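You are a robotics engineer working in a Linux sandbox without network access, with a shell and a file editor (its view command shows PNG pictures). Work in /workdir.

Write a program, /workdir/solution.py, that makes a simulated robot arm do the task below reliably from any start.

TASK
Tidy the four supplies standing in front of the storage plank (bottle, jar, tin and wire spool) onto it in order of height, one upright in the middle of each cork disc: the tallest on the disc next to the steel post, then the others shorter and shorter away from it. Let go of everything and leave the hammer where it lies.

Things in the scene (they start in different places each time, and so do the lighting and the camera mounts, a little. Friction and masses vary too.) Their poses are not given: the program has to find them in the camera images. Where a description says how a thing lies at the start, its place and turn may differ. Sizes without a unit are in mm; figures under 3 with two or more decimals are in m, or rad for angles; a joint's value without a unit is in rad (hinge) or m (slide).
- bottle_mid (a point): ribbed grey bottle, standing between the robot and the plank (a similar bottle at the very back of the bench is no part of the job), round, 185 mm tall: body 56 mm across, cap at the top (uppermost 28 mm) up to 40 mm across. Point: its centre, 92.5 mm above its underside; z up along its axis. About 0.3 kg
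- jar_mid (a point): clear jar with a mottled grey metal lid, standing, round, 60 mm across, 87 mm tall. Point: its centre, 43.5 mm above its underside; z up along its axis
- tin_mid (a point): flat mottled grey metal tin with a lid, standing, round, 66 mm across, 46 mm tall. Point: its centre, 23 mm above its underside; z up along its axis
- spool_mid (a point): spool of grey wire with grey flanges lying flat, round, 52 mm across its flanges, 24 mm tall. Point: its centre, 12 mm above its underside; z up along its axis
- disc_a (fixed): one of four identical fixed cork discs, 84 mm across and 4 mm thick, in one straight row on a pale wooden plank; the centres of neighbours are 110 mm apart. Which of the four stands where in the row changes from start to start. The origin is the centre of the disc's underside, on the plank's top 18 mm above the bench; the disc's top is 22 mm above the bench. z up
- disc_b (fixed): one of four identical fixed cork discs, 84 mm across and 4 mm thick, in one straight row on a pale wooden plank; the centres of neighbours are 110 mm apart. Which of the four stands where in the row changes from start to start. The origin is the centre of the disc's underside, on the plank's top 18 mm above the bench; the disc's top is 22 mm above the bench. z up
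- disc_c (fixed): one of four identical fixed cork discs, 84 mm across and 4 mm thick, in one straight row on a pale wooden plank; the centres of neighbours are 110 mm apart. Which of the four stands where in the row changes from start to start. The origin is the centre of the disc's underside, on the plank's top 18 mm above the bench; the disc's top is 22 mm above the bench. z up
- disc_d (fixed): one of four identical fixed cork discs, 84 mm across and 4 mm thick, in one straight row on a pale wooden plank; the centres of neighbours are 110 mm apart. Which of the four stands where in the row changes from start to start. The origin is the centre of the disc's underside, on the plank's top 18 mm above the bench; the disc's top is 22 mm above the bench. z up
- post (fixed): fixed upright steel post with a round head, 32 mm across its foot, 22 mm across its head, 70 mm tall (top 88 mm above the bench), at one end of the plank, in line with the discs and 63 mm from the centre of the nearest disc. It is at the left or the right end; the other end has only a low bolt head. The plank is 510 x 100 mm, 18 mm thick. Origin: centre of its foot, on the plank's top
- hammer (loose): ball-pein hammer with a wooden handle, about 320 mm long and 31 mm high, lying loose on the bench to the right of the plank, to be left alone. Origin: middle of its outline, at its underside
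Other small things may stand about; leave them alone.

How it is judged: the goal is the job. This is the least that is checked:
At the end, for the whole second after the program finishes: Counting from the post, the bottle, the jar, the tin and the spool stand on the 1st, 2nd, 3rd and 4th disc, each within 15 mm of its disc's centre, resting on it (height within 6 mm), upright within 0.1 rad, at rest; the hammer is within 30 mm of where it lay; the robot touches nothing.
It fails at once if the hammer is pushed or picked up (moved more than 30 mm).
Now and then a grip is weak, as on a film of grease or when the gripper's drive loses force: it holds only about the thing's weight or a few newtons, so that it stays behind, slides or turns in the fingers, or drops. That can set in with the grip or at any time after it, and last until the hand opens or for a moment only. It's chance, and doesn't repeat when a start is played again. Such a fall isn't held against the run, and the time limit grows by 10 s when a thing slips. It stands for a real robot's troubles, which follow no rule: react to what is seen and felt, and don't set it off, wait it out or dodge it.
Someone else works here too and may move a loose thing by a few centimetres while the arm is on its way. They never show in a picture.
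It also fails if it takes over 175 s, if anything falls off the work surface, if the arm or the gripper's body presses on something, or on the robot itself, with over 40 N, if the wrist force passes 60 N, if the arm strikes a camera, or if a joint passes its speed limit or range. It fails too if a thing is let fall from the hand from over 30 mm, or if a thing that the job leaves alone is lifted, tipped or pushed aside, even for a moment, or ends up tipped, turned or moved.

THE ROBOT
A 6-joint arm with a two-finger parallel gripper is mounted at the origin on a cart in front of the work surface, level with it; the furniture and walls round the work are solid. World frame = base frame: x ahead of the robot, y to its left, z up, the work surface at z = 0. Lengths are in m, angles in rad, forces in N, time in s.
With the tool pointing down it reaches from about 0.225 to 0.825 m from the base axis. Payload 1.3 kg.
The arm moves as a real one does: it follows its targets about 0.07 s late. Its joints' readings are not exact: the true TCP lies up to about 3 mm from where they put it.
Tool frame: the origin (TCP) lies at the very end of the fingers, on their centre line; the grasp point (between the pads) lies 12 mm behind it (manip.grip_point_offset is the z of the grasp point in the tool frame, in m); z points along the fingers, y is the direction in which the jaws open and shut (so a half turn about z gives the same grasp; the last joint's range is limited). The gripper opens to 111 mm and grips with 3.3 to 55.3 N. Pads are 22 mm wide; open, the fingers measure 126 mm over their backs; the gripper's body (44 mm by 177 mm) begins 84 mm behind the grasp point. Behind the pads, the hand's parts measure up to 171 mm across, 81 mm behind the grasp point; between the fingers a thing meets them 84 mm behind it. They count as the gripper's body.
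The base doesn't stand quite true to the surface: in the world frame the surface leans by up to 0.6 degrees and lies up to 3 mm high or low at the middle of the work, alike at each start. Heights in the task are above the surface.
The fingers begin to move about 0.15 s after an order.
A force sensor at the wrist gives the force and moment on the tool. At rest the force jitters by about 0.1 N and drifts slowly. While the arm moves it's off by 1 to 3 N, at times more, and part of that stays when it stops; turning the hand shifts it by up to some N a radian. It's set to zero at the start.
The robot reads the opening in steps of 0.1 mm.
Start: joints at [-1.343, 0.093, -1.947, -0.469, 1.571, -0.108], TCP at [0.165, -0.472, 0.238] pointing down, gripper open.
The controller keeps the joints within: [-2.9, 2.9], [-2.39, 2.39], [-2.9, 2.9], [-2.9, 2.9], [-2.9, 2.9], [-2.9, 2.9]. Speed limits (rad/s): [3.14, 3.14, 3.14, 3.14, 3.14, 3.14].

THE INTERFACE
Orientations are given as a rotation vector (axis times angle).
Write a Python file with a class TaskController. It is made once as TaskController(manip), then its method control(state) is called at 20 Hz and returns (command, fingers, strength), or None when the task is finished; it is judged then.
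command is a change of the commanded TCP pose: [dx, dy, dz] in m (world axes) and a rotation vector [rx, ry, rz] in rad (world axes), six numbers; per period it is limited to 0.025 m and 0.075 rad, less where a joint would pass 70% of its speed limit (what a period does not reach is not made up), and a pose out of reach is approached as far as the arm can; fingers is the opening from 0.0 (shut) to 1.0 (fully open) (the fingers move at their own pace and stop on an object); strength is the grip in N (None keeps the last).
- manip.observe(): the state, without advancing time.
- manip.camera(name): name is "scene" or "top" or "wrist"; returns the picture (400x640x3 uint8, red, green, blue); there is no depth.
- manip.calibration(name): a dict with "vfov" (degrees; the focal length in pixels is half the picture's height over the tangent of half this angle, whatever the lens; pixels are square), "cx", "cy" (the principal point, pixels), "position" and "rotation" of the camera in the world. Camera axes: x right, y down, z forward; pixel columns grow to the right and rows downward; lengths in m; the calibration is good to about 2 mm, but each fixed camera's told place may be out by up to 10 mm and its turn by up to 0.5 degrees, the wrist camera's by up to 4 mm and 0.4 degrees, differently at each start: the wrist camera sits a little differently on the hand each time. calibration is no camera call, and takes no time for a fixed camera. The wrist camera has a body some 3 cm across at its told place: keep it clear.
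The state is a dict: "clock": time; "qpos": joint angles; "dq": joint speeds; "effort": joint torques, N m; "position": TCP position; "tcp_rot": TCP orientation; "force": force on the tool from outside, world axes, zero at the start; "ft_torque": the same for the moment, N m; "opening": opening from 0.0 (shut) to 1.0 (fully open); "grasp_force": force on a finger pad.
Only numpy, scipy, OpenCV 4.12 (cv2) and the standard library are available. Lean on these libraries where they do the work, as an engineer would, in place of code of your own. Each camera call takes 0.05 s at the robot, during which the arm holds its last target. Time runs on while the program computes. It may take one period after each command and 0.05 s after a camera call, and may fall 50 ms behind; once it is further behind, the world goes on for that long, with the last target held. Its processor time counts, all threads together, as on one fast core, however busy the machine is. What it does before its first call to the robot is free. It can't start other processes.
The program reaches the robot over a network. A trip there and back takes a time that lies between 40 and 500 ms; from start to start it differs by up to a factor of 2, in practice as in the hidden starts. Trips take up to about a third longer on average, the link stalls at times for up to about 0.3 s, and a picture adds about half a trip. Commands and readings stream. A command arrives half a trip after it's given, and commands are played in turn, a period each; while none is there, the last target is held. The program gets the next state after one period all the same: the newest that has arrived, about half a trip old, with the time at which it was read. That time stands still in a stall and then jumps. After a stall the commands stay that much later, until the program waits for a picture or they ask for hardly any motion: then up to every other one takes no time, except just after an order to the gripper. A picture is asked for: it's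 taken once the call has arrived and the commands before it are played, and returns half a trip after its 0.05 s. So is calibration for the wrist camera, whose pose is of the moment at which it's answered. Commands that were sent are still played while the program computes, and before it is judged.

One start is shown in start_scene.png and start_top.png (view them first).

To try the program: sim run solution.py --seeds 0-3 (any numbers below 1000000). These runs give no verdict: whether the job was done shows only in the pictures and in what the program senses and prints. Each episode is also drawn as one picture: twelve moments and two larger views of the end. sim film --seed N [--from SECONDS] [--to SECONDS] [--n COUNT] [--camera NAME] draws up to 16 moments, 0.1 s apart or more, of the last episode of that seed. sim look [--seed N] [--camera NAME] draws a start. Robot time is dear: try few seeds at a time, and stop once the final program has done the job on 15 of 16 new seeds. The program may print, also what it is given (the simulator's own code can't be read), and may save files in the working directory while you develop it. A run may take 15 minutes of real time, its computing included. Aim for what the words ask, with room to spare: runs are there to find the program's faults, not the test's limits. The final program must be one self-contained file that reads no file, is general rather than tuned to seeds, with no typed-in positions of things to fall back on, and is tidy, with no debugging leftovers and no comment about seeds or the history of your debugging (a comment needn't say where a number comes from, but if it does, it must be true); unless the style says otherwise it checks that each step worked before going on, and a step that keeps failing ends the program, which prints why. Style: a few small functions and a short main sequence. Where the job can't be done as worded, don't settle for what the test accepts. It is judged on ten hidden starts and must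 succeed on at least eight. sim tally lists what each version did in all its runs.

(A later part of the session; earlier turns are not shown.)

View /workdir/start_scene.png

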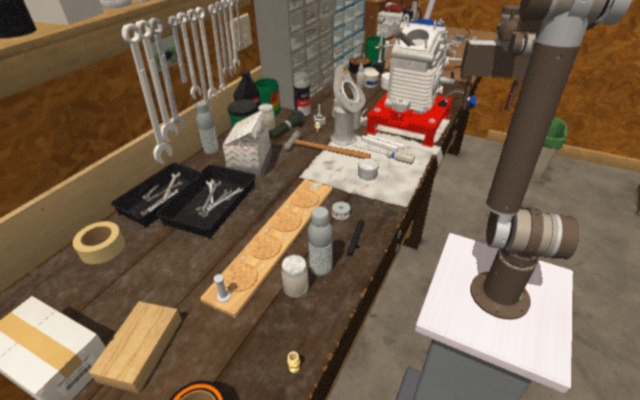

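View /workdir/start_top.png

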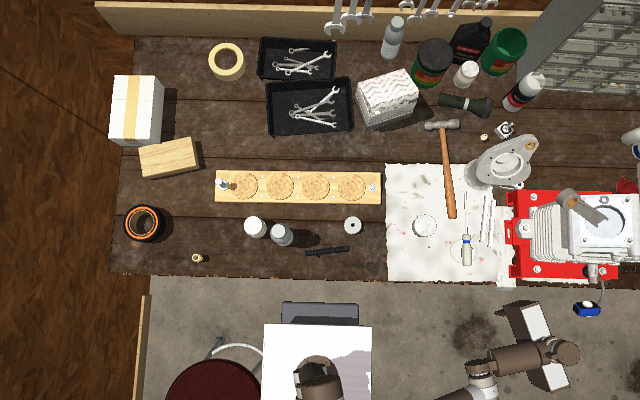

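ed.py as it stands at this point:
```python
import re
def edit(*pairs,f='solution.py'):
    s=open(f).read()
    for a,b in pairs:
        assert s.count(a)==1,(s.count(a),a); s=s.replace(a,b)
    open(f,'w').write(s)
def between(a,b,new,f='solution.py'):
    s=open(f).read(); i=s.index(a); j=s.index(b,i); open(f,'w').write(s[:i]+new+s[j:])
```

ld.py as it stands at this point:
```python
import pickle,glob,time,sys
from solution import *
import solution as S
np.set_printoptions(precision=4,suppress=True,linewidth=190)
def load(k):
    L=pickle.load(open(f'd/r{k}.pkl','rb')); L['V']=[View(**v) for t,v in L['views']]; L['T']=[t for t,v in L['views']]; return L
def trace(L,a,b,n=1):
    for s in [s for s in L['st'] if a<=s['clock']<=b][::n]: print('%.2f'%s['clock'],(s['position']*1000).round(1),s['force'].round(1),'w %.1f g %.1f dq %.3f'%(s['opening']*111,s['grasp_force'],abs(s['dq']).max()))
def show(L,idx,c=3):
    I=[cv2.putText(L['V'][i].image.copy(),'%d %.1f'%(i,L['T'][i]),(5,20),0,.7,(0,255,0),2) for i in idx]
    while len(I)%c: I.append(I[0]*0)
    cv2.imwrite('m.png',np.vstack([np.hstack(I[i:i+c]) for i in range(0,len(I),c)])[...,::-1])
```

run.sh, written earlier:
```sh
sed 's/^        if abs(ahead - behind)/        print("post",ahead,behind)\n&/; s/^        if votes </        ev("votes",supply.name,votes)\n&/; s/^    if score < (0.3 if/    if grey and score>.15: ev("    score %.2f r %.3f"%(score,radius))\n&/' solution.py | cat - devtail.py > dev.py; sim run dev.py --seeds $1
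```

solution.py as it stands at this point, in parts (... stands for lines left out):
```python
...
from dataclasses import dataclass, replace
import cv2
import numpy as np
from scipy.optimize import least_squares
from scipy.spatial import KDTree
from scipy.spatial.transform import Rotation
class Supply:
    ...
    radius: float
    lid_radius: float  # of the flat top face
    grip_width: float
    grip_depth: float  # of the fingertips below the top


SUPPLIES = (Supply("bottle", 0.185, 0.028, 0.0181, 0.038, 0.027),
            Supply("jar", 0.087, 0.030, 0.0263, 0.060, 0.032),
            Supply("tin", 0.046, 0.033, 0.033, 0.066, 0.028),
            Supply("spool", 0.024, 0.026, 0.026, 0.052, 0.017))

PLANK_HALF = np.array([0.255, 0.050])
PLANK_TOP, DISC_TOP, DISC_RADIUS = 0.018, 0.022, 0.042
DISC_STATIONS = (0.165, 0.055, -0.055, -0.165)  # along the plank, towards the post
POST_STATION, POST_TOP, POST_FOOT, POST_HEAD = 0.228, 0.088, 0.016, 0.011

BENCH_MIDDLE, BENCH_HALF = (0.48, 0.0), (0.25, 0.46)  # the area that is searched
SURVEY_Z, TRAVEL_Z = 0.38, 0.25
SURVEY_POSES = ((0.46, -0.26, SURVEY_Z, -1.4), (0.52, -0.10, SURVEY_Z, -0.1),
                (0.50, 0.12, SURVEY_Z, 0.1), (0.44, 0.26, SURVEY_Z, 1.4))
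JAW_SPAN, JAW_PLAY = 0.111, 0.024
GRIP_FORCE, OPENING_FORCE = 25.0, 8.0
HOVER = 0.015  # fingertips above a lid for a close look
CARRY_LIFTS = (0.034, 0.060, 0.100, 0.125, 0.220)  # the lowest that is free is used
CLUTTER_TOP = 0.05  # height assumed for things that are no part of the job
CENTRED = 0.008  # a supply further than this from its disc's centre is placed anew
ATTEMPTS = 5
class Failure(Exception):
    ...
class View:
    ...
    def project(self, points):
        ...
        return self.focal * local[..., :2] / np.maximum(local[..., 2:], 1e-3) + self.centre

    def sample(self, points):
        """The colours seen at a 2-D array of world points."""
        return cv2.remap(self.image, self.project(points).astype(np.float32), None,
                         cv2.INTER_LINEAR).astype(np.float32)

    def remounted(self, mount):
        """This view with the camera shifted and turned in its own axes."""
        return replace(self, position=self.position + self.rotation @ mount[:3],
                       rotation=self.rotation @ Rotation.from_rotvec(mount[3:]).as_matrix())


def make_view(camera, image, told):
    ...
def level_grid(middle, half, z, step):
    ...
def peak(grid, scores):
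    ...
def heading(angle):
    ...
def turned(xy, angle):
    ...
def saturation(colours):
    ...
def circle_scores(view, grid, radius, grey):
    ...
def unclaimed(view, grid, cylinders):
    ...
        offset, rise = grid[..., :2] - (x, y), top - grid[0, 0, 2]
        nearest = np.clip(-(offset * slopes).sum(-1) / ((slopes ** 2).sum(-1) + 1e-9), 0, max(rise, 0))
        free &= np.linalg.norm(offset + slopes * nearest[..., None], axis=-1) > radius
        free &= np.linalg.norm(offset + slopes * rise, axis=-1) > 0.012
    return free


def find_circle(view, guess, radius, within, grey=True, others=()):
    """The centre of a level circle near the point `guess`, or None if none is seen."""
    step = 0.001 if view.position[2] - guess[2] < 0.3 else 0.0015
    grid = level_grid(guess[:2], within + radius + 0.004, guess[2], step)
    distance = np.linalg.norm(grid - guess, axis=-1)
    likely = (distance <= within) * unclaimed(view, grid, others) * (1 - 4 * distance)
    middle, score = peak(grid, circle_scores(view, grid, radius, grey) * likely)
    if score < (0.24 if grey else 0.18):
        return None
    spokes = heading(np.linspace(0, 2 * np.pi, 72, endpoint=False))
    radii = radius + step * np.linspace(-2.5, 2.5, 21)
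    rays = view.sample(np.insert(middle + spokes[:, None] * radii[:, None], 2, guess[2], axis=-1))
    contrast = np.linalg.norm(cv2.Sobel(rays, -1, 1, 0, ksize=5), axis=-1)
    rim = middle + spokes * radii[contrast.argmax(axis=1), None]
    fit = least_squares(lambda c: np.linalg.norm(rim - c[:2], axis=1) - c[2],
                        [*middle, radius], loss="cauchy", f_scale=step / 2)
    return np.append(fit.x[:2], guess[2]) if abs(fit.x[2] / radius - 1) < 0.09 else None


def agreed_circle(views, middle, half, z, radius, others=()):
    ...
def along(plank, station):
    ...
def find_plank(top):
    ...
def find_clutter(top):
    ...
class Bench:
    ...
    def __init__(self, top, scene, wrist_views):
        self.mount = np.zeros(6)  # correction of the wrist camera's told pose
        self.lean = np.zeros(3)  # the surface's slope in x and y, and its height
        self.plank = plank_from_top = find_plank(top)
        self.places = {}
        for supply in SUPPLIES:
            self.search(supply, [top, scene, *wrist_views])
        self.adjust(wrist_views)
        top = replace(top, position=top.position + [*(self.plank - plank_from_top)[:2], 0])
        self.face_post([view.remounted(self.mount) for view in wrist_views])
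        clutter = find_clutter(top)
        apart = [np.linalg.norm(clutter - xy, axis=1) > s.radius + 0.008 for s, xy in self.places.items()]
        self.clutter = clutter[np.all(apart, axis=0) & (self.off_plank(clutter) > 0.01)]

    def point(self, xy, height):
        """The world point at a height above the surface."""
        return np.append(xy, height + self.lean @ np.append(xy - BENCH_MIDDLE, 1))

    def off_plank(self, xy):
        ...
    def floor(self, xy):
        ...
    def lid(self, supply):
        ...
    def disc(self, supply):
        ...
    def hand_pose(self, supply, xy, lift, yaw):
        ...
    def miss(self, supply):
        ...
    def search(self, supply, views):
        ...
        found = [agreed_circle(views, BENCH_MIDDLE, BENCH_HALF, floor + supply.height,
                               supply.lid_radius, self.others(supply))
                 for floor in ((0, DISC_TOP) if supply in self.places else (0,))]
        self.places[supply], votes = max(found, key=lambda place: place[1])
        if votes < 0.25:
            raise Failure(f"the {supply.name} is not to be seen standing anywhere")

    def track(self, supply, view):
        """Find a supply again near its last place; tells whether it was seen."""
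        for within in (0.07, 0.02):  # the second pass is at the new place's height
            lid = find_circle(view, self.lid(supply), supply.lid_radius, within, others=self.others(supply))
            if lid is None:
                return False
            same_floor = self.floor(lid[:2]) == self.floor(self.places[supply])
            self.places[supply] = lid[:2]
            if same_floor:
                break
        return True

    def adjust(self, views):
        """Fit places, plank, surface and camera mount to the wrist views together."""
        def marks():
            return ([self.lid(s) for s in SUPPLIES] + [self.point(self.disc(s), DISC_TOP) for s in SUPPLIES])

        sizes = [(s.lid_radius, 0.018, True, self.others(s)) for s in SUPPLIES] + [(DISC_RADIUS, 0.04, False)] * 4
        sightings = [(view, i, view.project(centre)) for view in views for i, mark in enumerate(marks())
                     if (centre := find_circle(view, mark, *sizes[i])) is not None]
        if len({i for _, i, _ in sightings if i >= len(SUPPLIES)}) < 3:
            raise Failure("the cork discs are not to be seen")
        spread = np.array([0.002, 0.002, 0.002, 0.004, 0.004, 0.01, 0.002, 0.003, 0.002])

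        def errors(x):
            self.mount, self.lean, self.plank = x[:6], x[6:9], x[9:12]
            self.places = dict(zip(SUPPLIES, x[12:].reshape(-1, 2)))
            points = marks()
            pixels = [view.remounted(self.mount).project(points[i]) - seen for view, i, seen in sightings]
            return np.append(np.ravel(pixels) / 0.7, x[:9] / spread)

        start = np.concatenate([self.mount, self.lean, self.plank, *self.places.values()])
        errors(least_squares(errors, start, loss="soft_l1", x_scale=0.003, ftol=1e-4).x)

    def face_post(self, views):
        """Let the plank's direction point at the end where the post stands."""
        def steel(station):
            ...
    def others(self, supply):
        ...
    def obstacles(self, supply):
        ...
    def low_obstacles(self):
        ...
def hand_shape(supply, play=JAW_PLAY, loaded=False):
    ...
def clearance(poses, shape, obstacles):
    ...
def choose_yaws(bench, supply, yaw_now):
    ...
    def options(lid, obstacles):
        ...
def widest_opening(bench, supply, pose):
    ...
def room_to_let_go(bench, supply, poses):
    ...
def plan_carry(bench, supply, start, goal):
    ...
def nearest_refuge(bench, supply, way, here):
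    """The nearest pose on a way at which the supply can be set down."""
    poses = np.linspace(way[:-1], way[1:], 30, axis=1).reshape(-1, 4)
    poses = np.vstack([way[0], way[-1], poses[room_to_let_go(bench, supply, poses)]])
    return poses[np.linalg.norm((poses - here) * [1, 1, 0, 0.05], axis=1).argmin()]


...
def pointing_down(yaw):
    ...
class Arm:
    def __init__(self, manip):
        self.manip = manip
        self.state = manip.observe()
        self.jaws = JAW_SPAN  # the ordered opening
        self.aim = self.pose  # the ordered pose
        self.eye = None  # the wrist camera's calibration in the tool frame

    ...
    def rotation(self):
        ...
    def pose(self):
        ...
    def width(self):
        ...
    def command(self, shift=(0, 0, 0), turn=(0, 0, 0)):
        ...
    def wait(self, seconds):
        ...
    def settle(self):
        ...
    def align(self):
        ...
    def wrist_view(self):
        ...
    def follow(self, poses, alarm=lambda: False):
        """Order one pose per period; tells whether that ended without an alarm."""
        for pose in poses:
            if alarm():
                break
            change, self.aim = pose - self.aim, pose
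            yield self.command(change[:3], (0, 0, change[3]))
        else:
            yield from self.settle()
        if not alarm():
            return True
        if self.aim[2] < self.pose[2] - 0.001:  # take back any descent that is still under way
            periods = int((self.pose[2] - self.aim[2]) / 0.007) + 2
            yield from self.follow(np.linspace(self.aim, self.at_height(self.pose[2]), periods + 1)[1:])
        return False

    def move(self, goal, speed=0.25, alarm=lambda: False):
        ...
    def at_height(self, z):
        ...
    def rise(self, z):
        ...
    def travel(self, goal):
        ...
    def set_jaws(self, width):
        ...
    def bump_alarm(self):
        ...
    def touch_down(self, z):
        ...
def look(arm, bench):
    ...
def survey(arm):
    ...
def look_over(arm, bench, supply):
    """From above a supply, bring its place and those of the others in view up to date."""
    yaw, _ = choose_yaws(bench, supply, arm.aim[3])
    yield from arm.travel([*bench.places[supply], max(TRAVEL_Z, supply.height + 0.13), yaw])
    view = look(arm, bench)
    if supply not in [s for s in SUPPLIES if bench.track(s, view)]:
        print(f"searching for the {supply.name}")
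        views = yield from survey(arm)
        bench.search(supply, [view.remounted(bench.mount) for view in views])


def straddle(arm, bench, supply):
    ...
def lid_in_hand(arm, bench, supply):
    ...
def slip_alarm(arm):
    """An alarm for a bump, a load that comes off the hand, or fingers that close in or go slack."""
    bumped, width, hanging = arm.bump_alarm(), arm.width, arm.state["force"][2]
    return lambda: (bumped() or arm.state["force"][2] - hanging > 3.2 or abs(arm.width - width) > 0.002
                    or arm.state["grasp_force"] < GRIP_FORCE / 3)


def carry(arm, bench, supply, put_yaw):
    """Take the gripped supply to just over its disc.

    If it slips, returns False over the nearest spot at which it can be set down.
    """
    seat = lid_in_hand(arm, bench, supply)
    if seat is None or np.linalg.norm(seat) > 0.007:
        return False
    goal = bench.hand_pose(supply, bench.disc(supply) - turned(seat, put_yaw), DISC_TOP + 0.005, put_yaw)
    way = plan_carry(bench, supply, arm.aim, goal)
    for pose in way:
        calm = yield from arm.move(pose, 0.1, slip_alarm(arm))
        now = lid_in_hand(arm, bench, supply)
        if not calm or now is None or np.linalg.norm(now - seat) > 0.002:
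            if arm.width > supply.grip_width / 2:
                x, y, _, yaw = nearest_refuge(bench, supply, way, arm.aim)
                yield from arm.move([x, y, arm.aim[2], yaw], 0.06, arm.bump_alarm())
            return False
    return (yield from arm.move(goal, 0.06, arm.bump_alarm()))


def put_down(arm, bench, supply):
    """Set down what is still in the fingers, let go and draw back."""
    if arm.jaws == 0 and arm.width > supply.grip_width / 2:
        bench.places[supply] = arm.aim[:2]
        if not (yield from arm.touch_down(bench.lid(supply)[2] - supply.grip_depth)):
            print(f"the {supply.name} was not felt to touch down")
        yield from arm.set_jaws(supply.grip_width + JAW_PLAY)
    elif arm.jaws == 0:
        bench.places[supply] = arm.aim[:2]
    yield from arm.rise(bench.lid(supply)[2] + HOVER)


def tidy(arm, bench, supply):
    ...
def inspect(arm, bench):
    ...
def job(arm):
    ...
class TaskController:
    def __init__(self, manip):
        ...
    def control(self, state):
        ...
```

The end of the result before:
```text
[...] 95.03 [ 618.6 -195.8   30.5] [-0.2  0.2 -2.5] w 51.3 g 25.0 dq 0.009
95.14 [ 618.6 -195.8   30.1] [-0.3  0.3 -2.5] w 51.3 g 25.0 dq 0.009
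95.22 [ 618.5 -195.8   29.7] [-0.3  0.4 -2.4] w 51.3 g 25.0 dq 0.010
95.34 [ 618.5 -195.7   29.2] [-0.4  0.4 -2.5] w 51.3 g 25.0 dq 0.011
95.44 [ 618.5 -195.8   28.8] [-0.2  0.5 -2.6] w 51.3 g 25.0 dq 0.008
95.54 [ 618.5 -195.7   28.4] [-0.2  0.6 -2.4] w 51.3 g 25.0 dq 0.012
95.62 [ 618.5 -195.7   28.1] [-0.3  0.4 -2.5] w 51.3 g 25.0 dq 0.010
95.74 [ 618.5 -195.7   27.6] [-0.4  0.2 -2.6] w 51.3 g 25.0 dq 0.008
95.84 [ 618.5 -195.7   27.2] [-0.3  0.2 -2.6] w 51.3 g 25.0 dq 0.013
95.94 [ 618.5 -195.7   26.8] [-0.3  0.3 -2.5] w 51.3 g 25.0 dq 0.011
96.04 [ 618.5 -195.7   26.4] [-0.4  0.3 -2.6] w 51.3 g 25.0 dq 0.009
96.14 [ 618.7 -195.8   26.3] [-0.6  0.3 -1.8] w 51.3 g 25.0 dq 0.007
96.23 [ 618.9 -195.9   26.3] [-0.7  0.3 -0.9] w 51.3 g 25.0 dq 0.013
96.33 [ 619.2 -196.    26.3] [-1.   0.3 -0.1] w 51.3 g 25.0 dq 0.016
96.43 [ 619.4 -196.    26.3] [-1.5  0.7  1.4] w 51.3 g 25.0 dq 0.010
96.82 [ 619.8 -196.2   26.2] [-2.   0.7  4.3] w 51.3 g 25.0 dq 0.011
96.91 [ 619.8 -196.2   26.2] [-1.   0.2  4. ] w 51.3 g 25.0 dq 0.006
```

```bash
cd /workdir; python3 - <<'E'
from ed import *
edit(("0.0263, 0.060, 0.032","0.0263, 0.058, 0.028"),("0.052, 0.017","0.052, 0.0145"),
("self.lean = np.zeros(3)  # the surface's slope in x and y, and its height","self.level = 0.0  # world z of the surface"),
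("height + self.lean @ np.append(xy - BENCH_MIDDLE, 1)","height + self.level"),
("0.01, 0.002, 0.003, 0.002])","0.01, 0.0015])  # of mount and level"),
("self.mount, self.lean, self.plank = x[:6], x[6:9], x[9:12]","self.mount, self.level, self.plank = x[:6], x[6], x[7:10]"),
("x[12:].reshape","x[10:].reshape"),("x[:9] / spread","x[:7] / spread"),
("np.concatenate([self.mount, self.lean,","np.hstack([self.mount, self.level,"),
("self.at_height(self.pose[2]), periods + 1)[1:])","self.at_height(self.pose[2] + 0.002), periods + 1)[1:])"),
("  # take back any descent that is still under way","  # take back a descent still under way, and ease off"),
('''    def remounted''','''    def shows(self, point):
        """Whether a point lies well inside the picture."""
        return np.all(np.abs(self.project(point) - self.centre) < 0.7 * self.centre)

    def remounted'''),
('''    if supply not in [s for s in SUPPLIES if bench.track(s, view)]:
''','''    for other in SUPPLIES:
        if other != supply and view.shows(bench.lid(other)):
            bench.track(other, view, PLAIN)
    if not bench.track(supply, view):
'''),
("def track(self, supply, view):","def track(self, supply, view, needed=FAINT):"),
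("within, others=self.others(supply))","within, needed, others=self.others(supply))"),
("within, grey=True, others=()):","within, needed=FAINT, grey=True, others=()):"),
("score < (0.24 if grey else 0.18)","score < needed"),
("[(s.lid_radius, 0.018, True, self.others(s)) for s in SUPPLIES] + [(DISC_RADIUS, 0.04, False)] * 4","[(s.lid_radius, 0.018, FAINT, True, self.others(s)) for s in SUPPLIES]\n        sizes += [(DISC_RADIUS, 0.04, 0.75 * FAINT, False)] * len(DISC_STATIONS)"),
("\nJAW_SPAN,","FAINT, PLAIN = 0.24, 0.38  # scores of a circle that is just seen, and plainly seen\n\nJAW_SPAN,"),
("    poses = np.vstack([way[0], way[-1], poses","    ends = way[[0, -1]] if bench.off_plank(here[:2]) < supply.radius - 0.005 else way[0]\n    poses = np.vstack([ends, poses"),
('''        if not alarm():
            return True
''','''        if not alarm():
            return True
        self.alarm_pose = self.pose
'''),
("        self.eye = None","        self.alarm_pose = self.pose  # where the last alarm was felt\n        self.eye = None"),
('''    elif arm.jaws == 0:
        bench.places[supply] = arm.aim[:2]
''',''))
between("    for pose in way:","def put_down",'''    for pose in way:
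        if not (yield from move_held(arm, bench, supply, seat, pose)):
            if arm.width > supply.grip_width / 2:
                x, y, _, yaw = nearest_refuge(bench, supply, way, arm.aim)
                yield from arm.move([x, y, arm.aim[2], yaw], 0.06, arm.bump_alarm())
            return False
    return (yield from arm.move(goal, 0.06, arm.bump_alarm()))


''')
edit(("def carry(",'''def move_held(arm, bench, supply, seat, pose):
    """Move with a supply in hand; tells whether it is felt and seen to keep its seat."""
    alarm = slip_alarm(arm)
    for _ in range(3):  # an alarm that leaves no trace at rest was only a jolt
        arrived = yield from arm.move(pose, 0.1, alarm)
        bench.places[supply] = (arm.aim if arrived else arm.alarm_pose)[:2]
        if not arrived:
            yield from arm.settle()
        now = lid_in_hand(arm, bench, supply)
        if alarm() or now is None or np.linalg.norm(now - seat) > 0.002:
            return False
        if arrived:
            return True
    return False


def carry('''))
edit(("s.lean","s.level"),f='devtail.py')
edit(("(0.24 if","needed"),f='run.sh')
E
cat > inj.py <<'E'

# fault injection: let go once per supply at a given distance from the plank's edge
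CARRY_LIFTS=(0.0275,)+CARRY_LIFTS[1:]
WHEN={'bottle':0.06,'jar':-0.02,'tin':0.012,'spool':0.035}
CUR=[None]; _c=carry
def carry(arm,b,s,y):
    CUR[0]=(b,s); r=yield from _c(arm,b,s,y); CUR[0]=None; return r
_T2=TaskController
class TaskController(_T2):
    n=0
    def control(s,st):
        r=super().control(st)
        if CUR[0]:
            b,u=CUR[0]
            if u.name in WHEN and b.off_plank(s.arm.aim[:2])<WHEN[u.name] and abs(r[0][:2]).max()>.001: del WHEN[u.name]; s.n=2; s.w=st['opening']+.04; print('INJECT',u.name)
        if s.n>0: s.n-=1; return r[0],s.w,r[2]
        return r
E
mv d/r* old; sed 's/devtail.py/devtail.py inj.py/' run.sh > runi.sh; sh runi.sh 0,7
```

```text
seed 0: ran (167.38 s, 2.15 s of it while the program computed)
  peaks (forces smoothed over 0.04 s; joint_speed as a share of its limit): {'wrist_N': 44.18, 'joint_speed': 0.72}
  printed:
    12.1 post 0.025 0.975
    22.6 INJECT bottle
    24.7 the bottle slipped
    28.1 moved bottle [6. 6.] v12
    55.2 INJECT jar
    56.7 the jar slipped
    69.1 the tin slipped
    70.6 the tin was not felt to touch down
    84.9 INJECT tin
    87.3 the tin slipped
    103.5 INJECT spool
    log 74663
    105.4 the spool slipped
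    109.3 moved spool [-2. -8.] v49
    116.9 the spool slipped
    131.3 the spool slipped
    145.7 the spool slipped
    160.1 the spool slipped
    165.9 stopped: the spool is not on its disc after 5 tries
    log 74663
seed 7: ran (42.25 s, 1.82 s of it while the program computed)
  peaks (forces smoothed over 0.04 s; joint_speed as a share of its limit): {'wrist_N': 4.41, 'joint_speed': 0.38}
  printed:
    13.6 post 0.25 1.0
    24.1 INJECT bottle
    25.9 the bottle slipped
    29.3 searching for the bottle
    40.5 stopped: the bottle is not to be seen standing anywhere
    log 25400
seed 0 drawn, picture: /workdir/pics/film_22_0.png
seed 7 drawn, picture: /workdir/pics/film_22_7.png
2 run
```

```bash
cd /workdir; sim film --seed 7 --from 24 --to 26.4 --n 12 --camera scene; awk '$1>99&&$1<123' d/r74663.txt; python3 - <<'E'
from ld import *
L=load('25400'); trace(L,23.9,26,1); print()
L=load('74663'); trace(L,103.3,107,2); print(); trace(L,114,117,2)
show(L,[i for i,t in enumerate(L['T']) if 101<t<123][:9])
E
```

View /workdir/m.png

```text
picture: /workdir/pics/part_0_7.png
99.2     score 0.45 r 0.026
99.2 lid_in_hand v45 [-0.001  -0.0007] cpu 0.01
99.2 plan_carry v45 [[0.3679 0.3274 0.0371 1.4399] [0.52   0.16   0.0371 1.4399] [0.6105 0.1398 0.0371 1.4399]] cpu 0.09
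100.5     score 0.45 r 0.026
100.5 lid_in_hand v46 [-0.001  -0.0007] cpu 0.01
103.4     score 0.45 r 0.026
103.4 lid_in_hand v47 [-0.001  -0.0006] cpu 0.01
103.5 PRINT INJECT spool
105.4 lid_in_hand v48 None cpu 0.01
105.4 carry spool False [0.5825 0.1454 0.0489 1.4502] err [13.5 -3.7 11.8 10.3] w 0.0005
105.4 PRINT the spool slipped
105.4 put_down spool None [0.5825 0.1454 0.0489 1.4502] err [13.5 -3.7 11.8 10.3] w 0.0005
109.3     score 0.64 r 0.033
109.3   track v49 tin [0.6229 0.0259] moved [1. 0.] miss 3.8
109.3     score 0.33 r 0.026
109.3   track v49 spool [0.5287 0.1556] moved [-2.3 -8.4] miss 84.0
109.3 PRINT moved spool [-2. -8.] v49
109.3 look_over spool None [0.531  0.164  0.2497 0.1307] err [ 0.   0.  -0.3 -0.2] w 0.1110
111.6     score 0.28 r 0.026
111.6   track v50 spool [0.5339 0.1569] moved [5.1 1.3] miss 79.3
112.6     score 0.30 r 0.026
112.6   track v51 spool [0.5328 0.1571] moved [-1.   0.2] miss 80.3
114.0     score 0.27 r 0.026
114.0   track v52 spool [0.5348 0.1572] moved [2.  0.1] miss 78.4
114.0 straddle spool 0.7853981633974483 [0.5328 0.1573 0.0089 0.1312] err [ 0.   0.3 -0.7  0.3] w 0.0760
115.0     score 0.28 r 0.026
115.0 lid_in_hand v53 [-0.0014  0.0034] cpu 0.01
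115.0 plan_carry v53 [[0.5328 0.1571 0.0371 0.1309] [0.52   0.16   0.0371 0.7854] [0.6144 0.1373 0.0371 0.7854]] cpu 0.10
116.5     score 0.30 r 0.026
116.5 lid_in_hand v54 [-0.0001  0.0008] cpu 0.01
116.9 carry spool False [0.5328 0.158  0.0367 0.1324] err [ 0.   0.9 -0.4  1.5] w 0.0513
116.9 PRINT the spool slipped
122.7 put_down spool None [0.5313 0.157  0.037  0.131 ] err [-1.5 -0.1 -2.1  0.1] w 0.0760
24.00 [501.5 -44.1 185. ] [-0.4  0.1 -3.3] w 37.2 g 24.9 dq 0.003
24.04 [501.5 -44.1 185. ] [-0.6  0.  -3.4] w 37.2 g 24.9 dq 0.003
24.09 [501.5 -44.1 185.1] [-0.5 -0.  -3.3] w 37.2 g 24.9 dq 0.002
24.14 [501.5 -44.2 185.1] [-0.6 -0.1 -3.3] w 37.2 g 24.9 dq 0.002
24.20 [501.5 -44.2 185.1] [-0.5 -0.1 -3.3] w 37.2 g 24.9 dq 0.005
24.25 [501.5 -44.2 185.1] [-0.6  0.1 -3.4] w 37.2 g 24.9 dq 0.009
24.30 [501.8 -44.2 185.4] [-0.7  0.1 -3.3] w 37.2 g 24.9 dq 0.044
24.35 [503.3 -44.6 186.9] [-1.3 -0.  -3.4] w 37.2 g 24.9 dq 0.116
24.40 [507.  -45.3 189.2] [-1.1 -0.1 -2.3] w 37.2 g 24.9 dq 0.236
24.45 [511.5 -45.9 190.2] [-1.2  0.7 -2.2] w 37.2 g 24.9 dq 0.276
24.49 [515.  -48.9 189.7] [-1.   1.1 -2.7] w 37.2 g 24.9 dq 0.272
24.55 [519.8 -56.1 188.5] [-0.9  0.2 -3.3] w 37.2 g 24.9 dq 0.298
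24.87 [539.8 -83.6 187. ] [-0.4 -0.1 -0.6] w 15.3 g 0.0 dq 0.125
24.91 [540.2 -82.  186.6] [-0.4 -0.2 -0.7] w 8.8 g 0.0 dq 0.081
24.97 [540.4 -79.9 186.2] [-0.5  0.1 -0.7] w 2.6 g 0.0 dq 0.054
25.02 [540.7 -78.7 186.1] [-0.5 -0.1 -0.7] w 1.0 g 0.0 dq 0.034
25.07 [540.7 -78.1 186.1] [-0.7 -0.4 -0.7] w 0.5 g 0.0 dq 0.023
25.12 [540.7 -77.7 185.9] [-0.6 -0.2 -0.7] w 0.5 g 0.0 dq 0.019
25.18 [540.7 -77.5 185.8] [-0.7 -0.2 -0.7] w 0.5 g 0.0 dq 0.013
25.48 [540.6 -77.8 185.6] [-0.5 -0.1 -0.5] w 0.5 g 0.0 dq 0.004
25.98 [540.6 -78.  185.6] [-0.5  0.  -0.6] w 0.5 g 0.0 dq 0.007

103.47 [519.8 160.8  36.4] [-0.5 -1.1 -2.2] w 51.3 g 25.0 dq 0.006
103.57 [519.7 161.1  36.4] [-0.5 -1.  -2.4] w 51.3 g 25.0 dq 0.008
103.67 [519.7 161.3  36.4] [-0.6 -0.9 -2.2] w 51.3 g 25.0 dq 0.006
103.77 [521.2 161.6  36.3] [-0.8 -0.9 -2.3] w 51.3 g 25.0 dq 0.113
103.87 [526.6 162.7  36.2] [-0.9 -1.  -1.9] w 51.3 g 25.0 dq 0.241
104.17 [558.5 157.4  38. ] [-40.1  -8.7  41.5] w 31.0 g 29.4 dq 0.176
104.28 [573.6 159.5  45.1] [-1.5  4.5  4.4] w 15.1 g 1.2 dq 0.742
104.38 [574.2 160.9  45.6] [-3.   2.9 12.8] w 2.5 g 6.4 dq 0.499
104.47 [576.1 156.6  45.8] [ 1.6 -0.7  8.9] w 0.5 g 4.9 dq 0.188
104.57 [579.3 149.9  47.1] [ 1.4 -2.   9.6] w 0.5 g 5.1 dq 0.099
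104.67 [582.2 144.4  48.6] [-0.  -5.4 11.2] w 0.5 g 6.0 dq 0.416
104.78 [582.4 145.4  48.9] [ 0.8 -3.3 11.7] w 0.5 g 6.2 dq 0.053
104.88 [582.5 145.4  48.9] [ 0.6 -3.4 11.7] w 0.5 g 6.2 dq 0.054
104.97 [582.4 145.4  48.9] [ 0.4 -3.7 11.8] w 0.5 g 6.2 dq 0.021
105.43 [582.4 145.4  48.9] [ 0.8 -3.6 11.7] w 0.5 g 6.2 dq 0.008
105.53 [582.4 145.4  48.9] [ 0.9 -3.6 11.6] w 0.5 g 6.2 dq 0.005
105.63 [582.4 145.4  48.9] [ 0.9 -3.5 11.7] w 0.5 g 6.2 dq 0.011
105.73 [582.2 145.4  48.9] [ 2.2 -3.1 10.6] w 0.5 g 5.7 dq 0.182
105.83 [574.2 147.1  49.2] [ 0.5 -1.3  2.5] w 0.5 g 2.1 dq 0.520
105.93 [567.1 149.3  57. ] [-0.2 -1.2 -2.4] w 0.5 g 0.0 dq 0.489
106.03 [567.7 149.4  78.3] [-0.7 -1.1 -0.7] w 0.5 g 0.0 dq 0.628
106.13 [568.1 149.6 103.5] [-1.6 -1.6 -1.3] w 0.5 g 0.0 dq 0.733
106.23 [568.5 149.7 131. ] [-0.8 -0.9 -1.4] w 0.5 g 0.0 dq 0.772
106.33 [568.9 149.7 159. ] [-0.2 -1.6 -0.1] w 0.5 g 0.0 dq 0.763
106.43 [569.3 149.8 185.4] [-1.1 -1.2 -1.3] w 0.5 g 0.0 dq 0.695
106.53 [569.6 149.8 208.5] [-0.3 -0.6 -0.5] w 0.5 g 0.0 dq 0.581
106.84 [569.5 149.8 244.9] [-0.6 -1.1 -0.2] w 0.5 g 0.0 dq 0.048
106.94 [568.9 149.5 245.9] [-0.5 -1.1 -0.9] w 0.5 g 0.0 dq 0.014

114.03 [532.8 157.3   8.9] [-0.7 -0.2 -0.6] w 76.0 g 0.0 dq 0.004
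114.12 [532.8 157.3   8.9] [-0.6 -0.2 -0.6] w 76.0 g 0.0 dq 0.002
114.22 [532.8 157.3   8.9] [-0.7 -0.1 -0.5] w 76.0 g 0.0 dq 0.003
114.53 [532.8 156.8   8.8] [-0.8 -0.5 -0.4] w 51.3 g 25.0 dq 0.032
114.63 [532.8 156.7   8.8] [-0.8 -0.2 -0.4] w 51.3 g 25.0 dq 0.003
115.18 [532.8 156.7   8.8] [-0.8 -0.  -0.5] w 51.3 g 25.0 dq 0.003
115.28 [532.8 156.7   8.8] [-0.8 -0.2 -0.5] w 51.3 g 25.0 dq 0.004
115.38 [532.8 156.7   8.8] [-0.8 -0.2 -0.5] w 51.3 g 25.0 dq 0.003
115.48 [532.1 156.7   8.8] [ 0.4  0.  -1.1] w 51.3 g 25.0 dq 0.202
115.58 [529.4 156.4  13.2] [-1.2 -0.3 -2.4] w 51.3 g 25.0 dq 0.251
115.90 [531.2 157.6  35.1] [-0.7 -0.2 -1.9] w 51.3 g 25.0 dq 0.027
116.52 [532.3 157.9  36.4] [-0.8 -0.3 -2.1] w 51.3 g 25.0 dq 0.005
116.62 [532.3 157.9  36.4] [-0.9 -0.3 -2.1] w 51.3 g 25.0 dq 0.003
116.92 [532.8 158.   36.8] [-1.  -0.2 -2.2] w 51.3 g 25.0 dq 0.003
```

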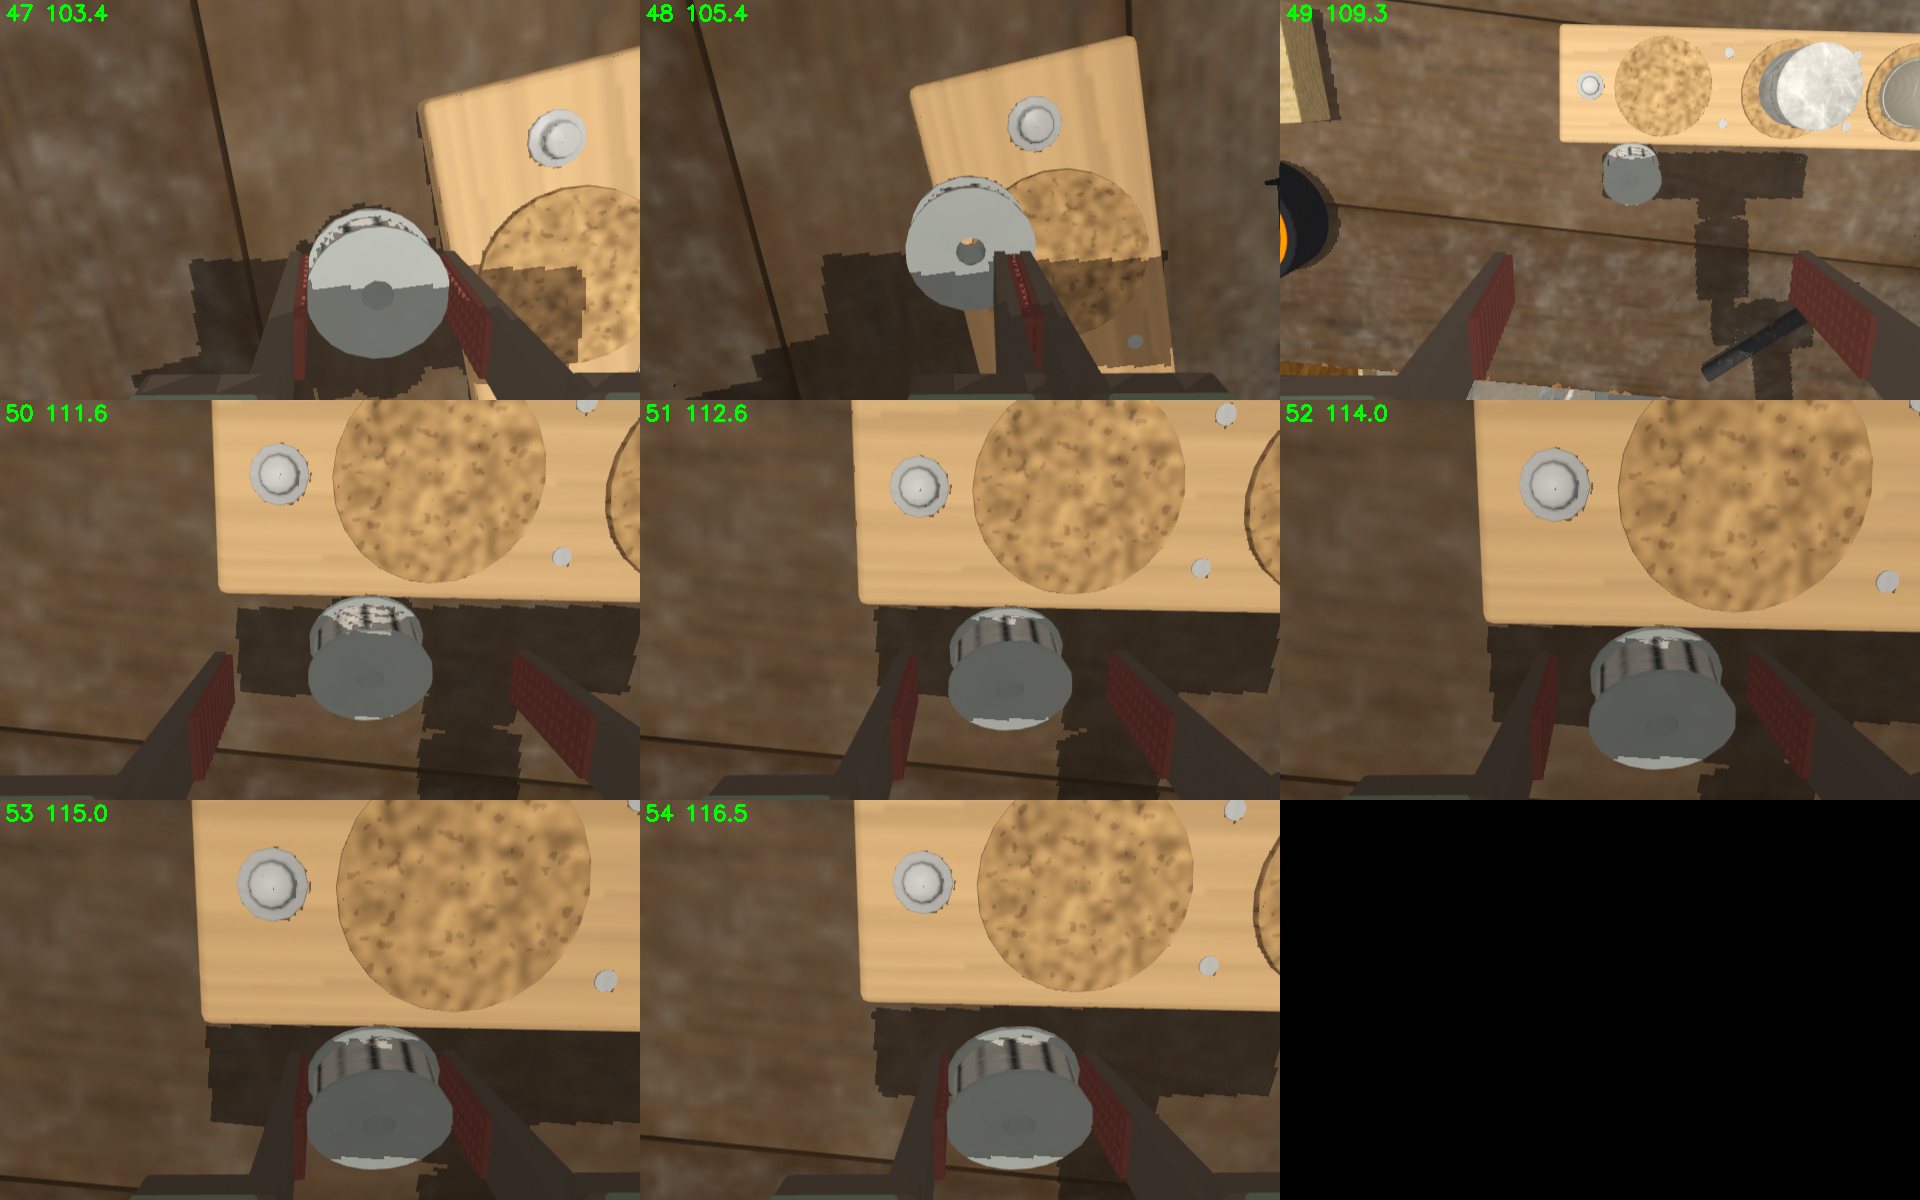

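View /workdir/pics/part_0_7.png

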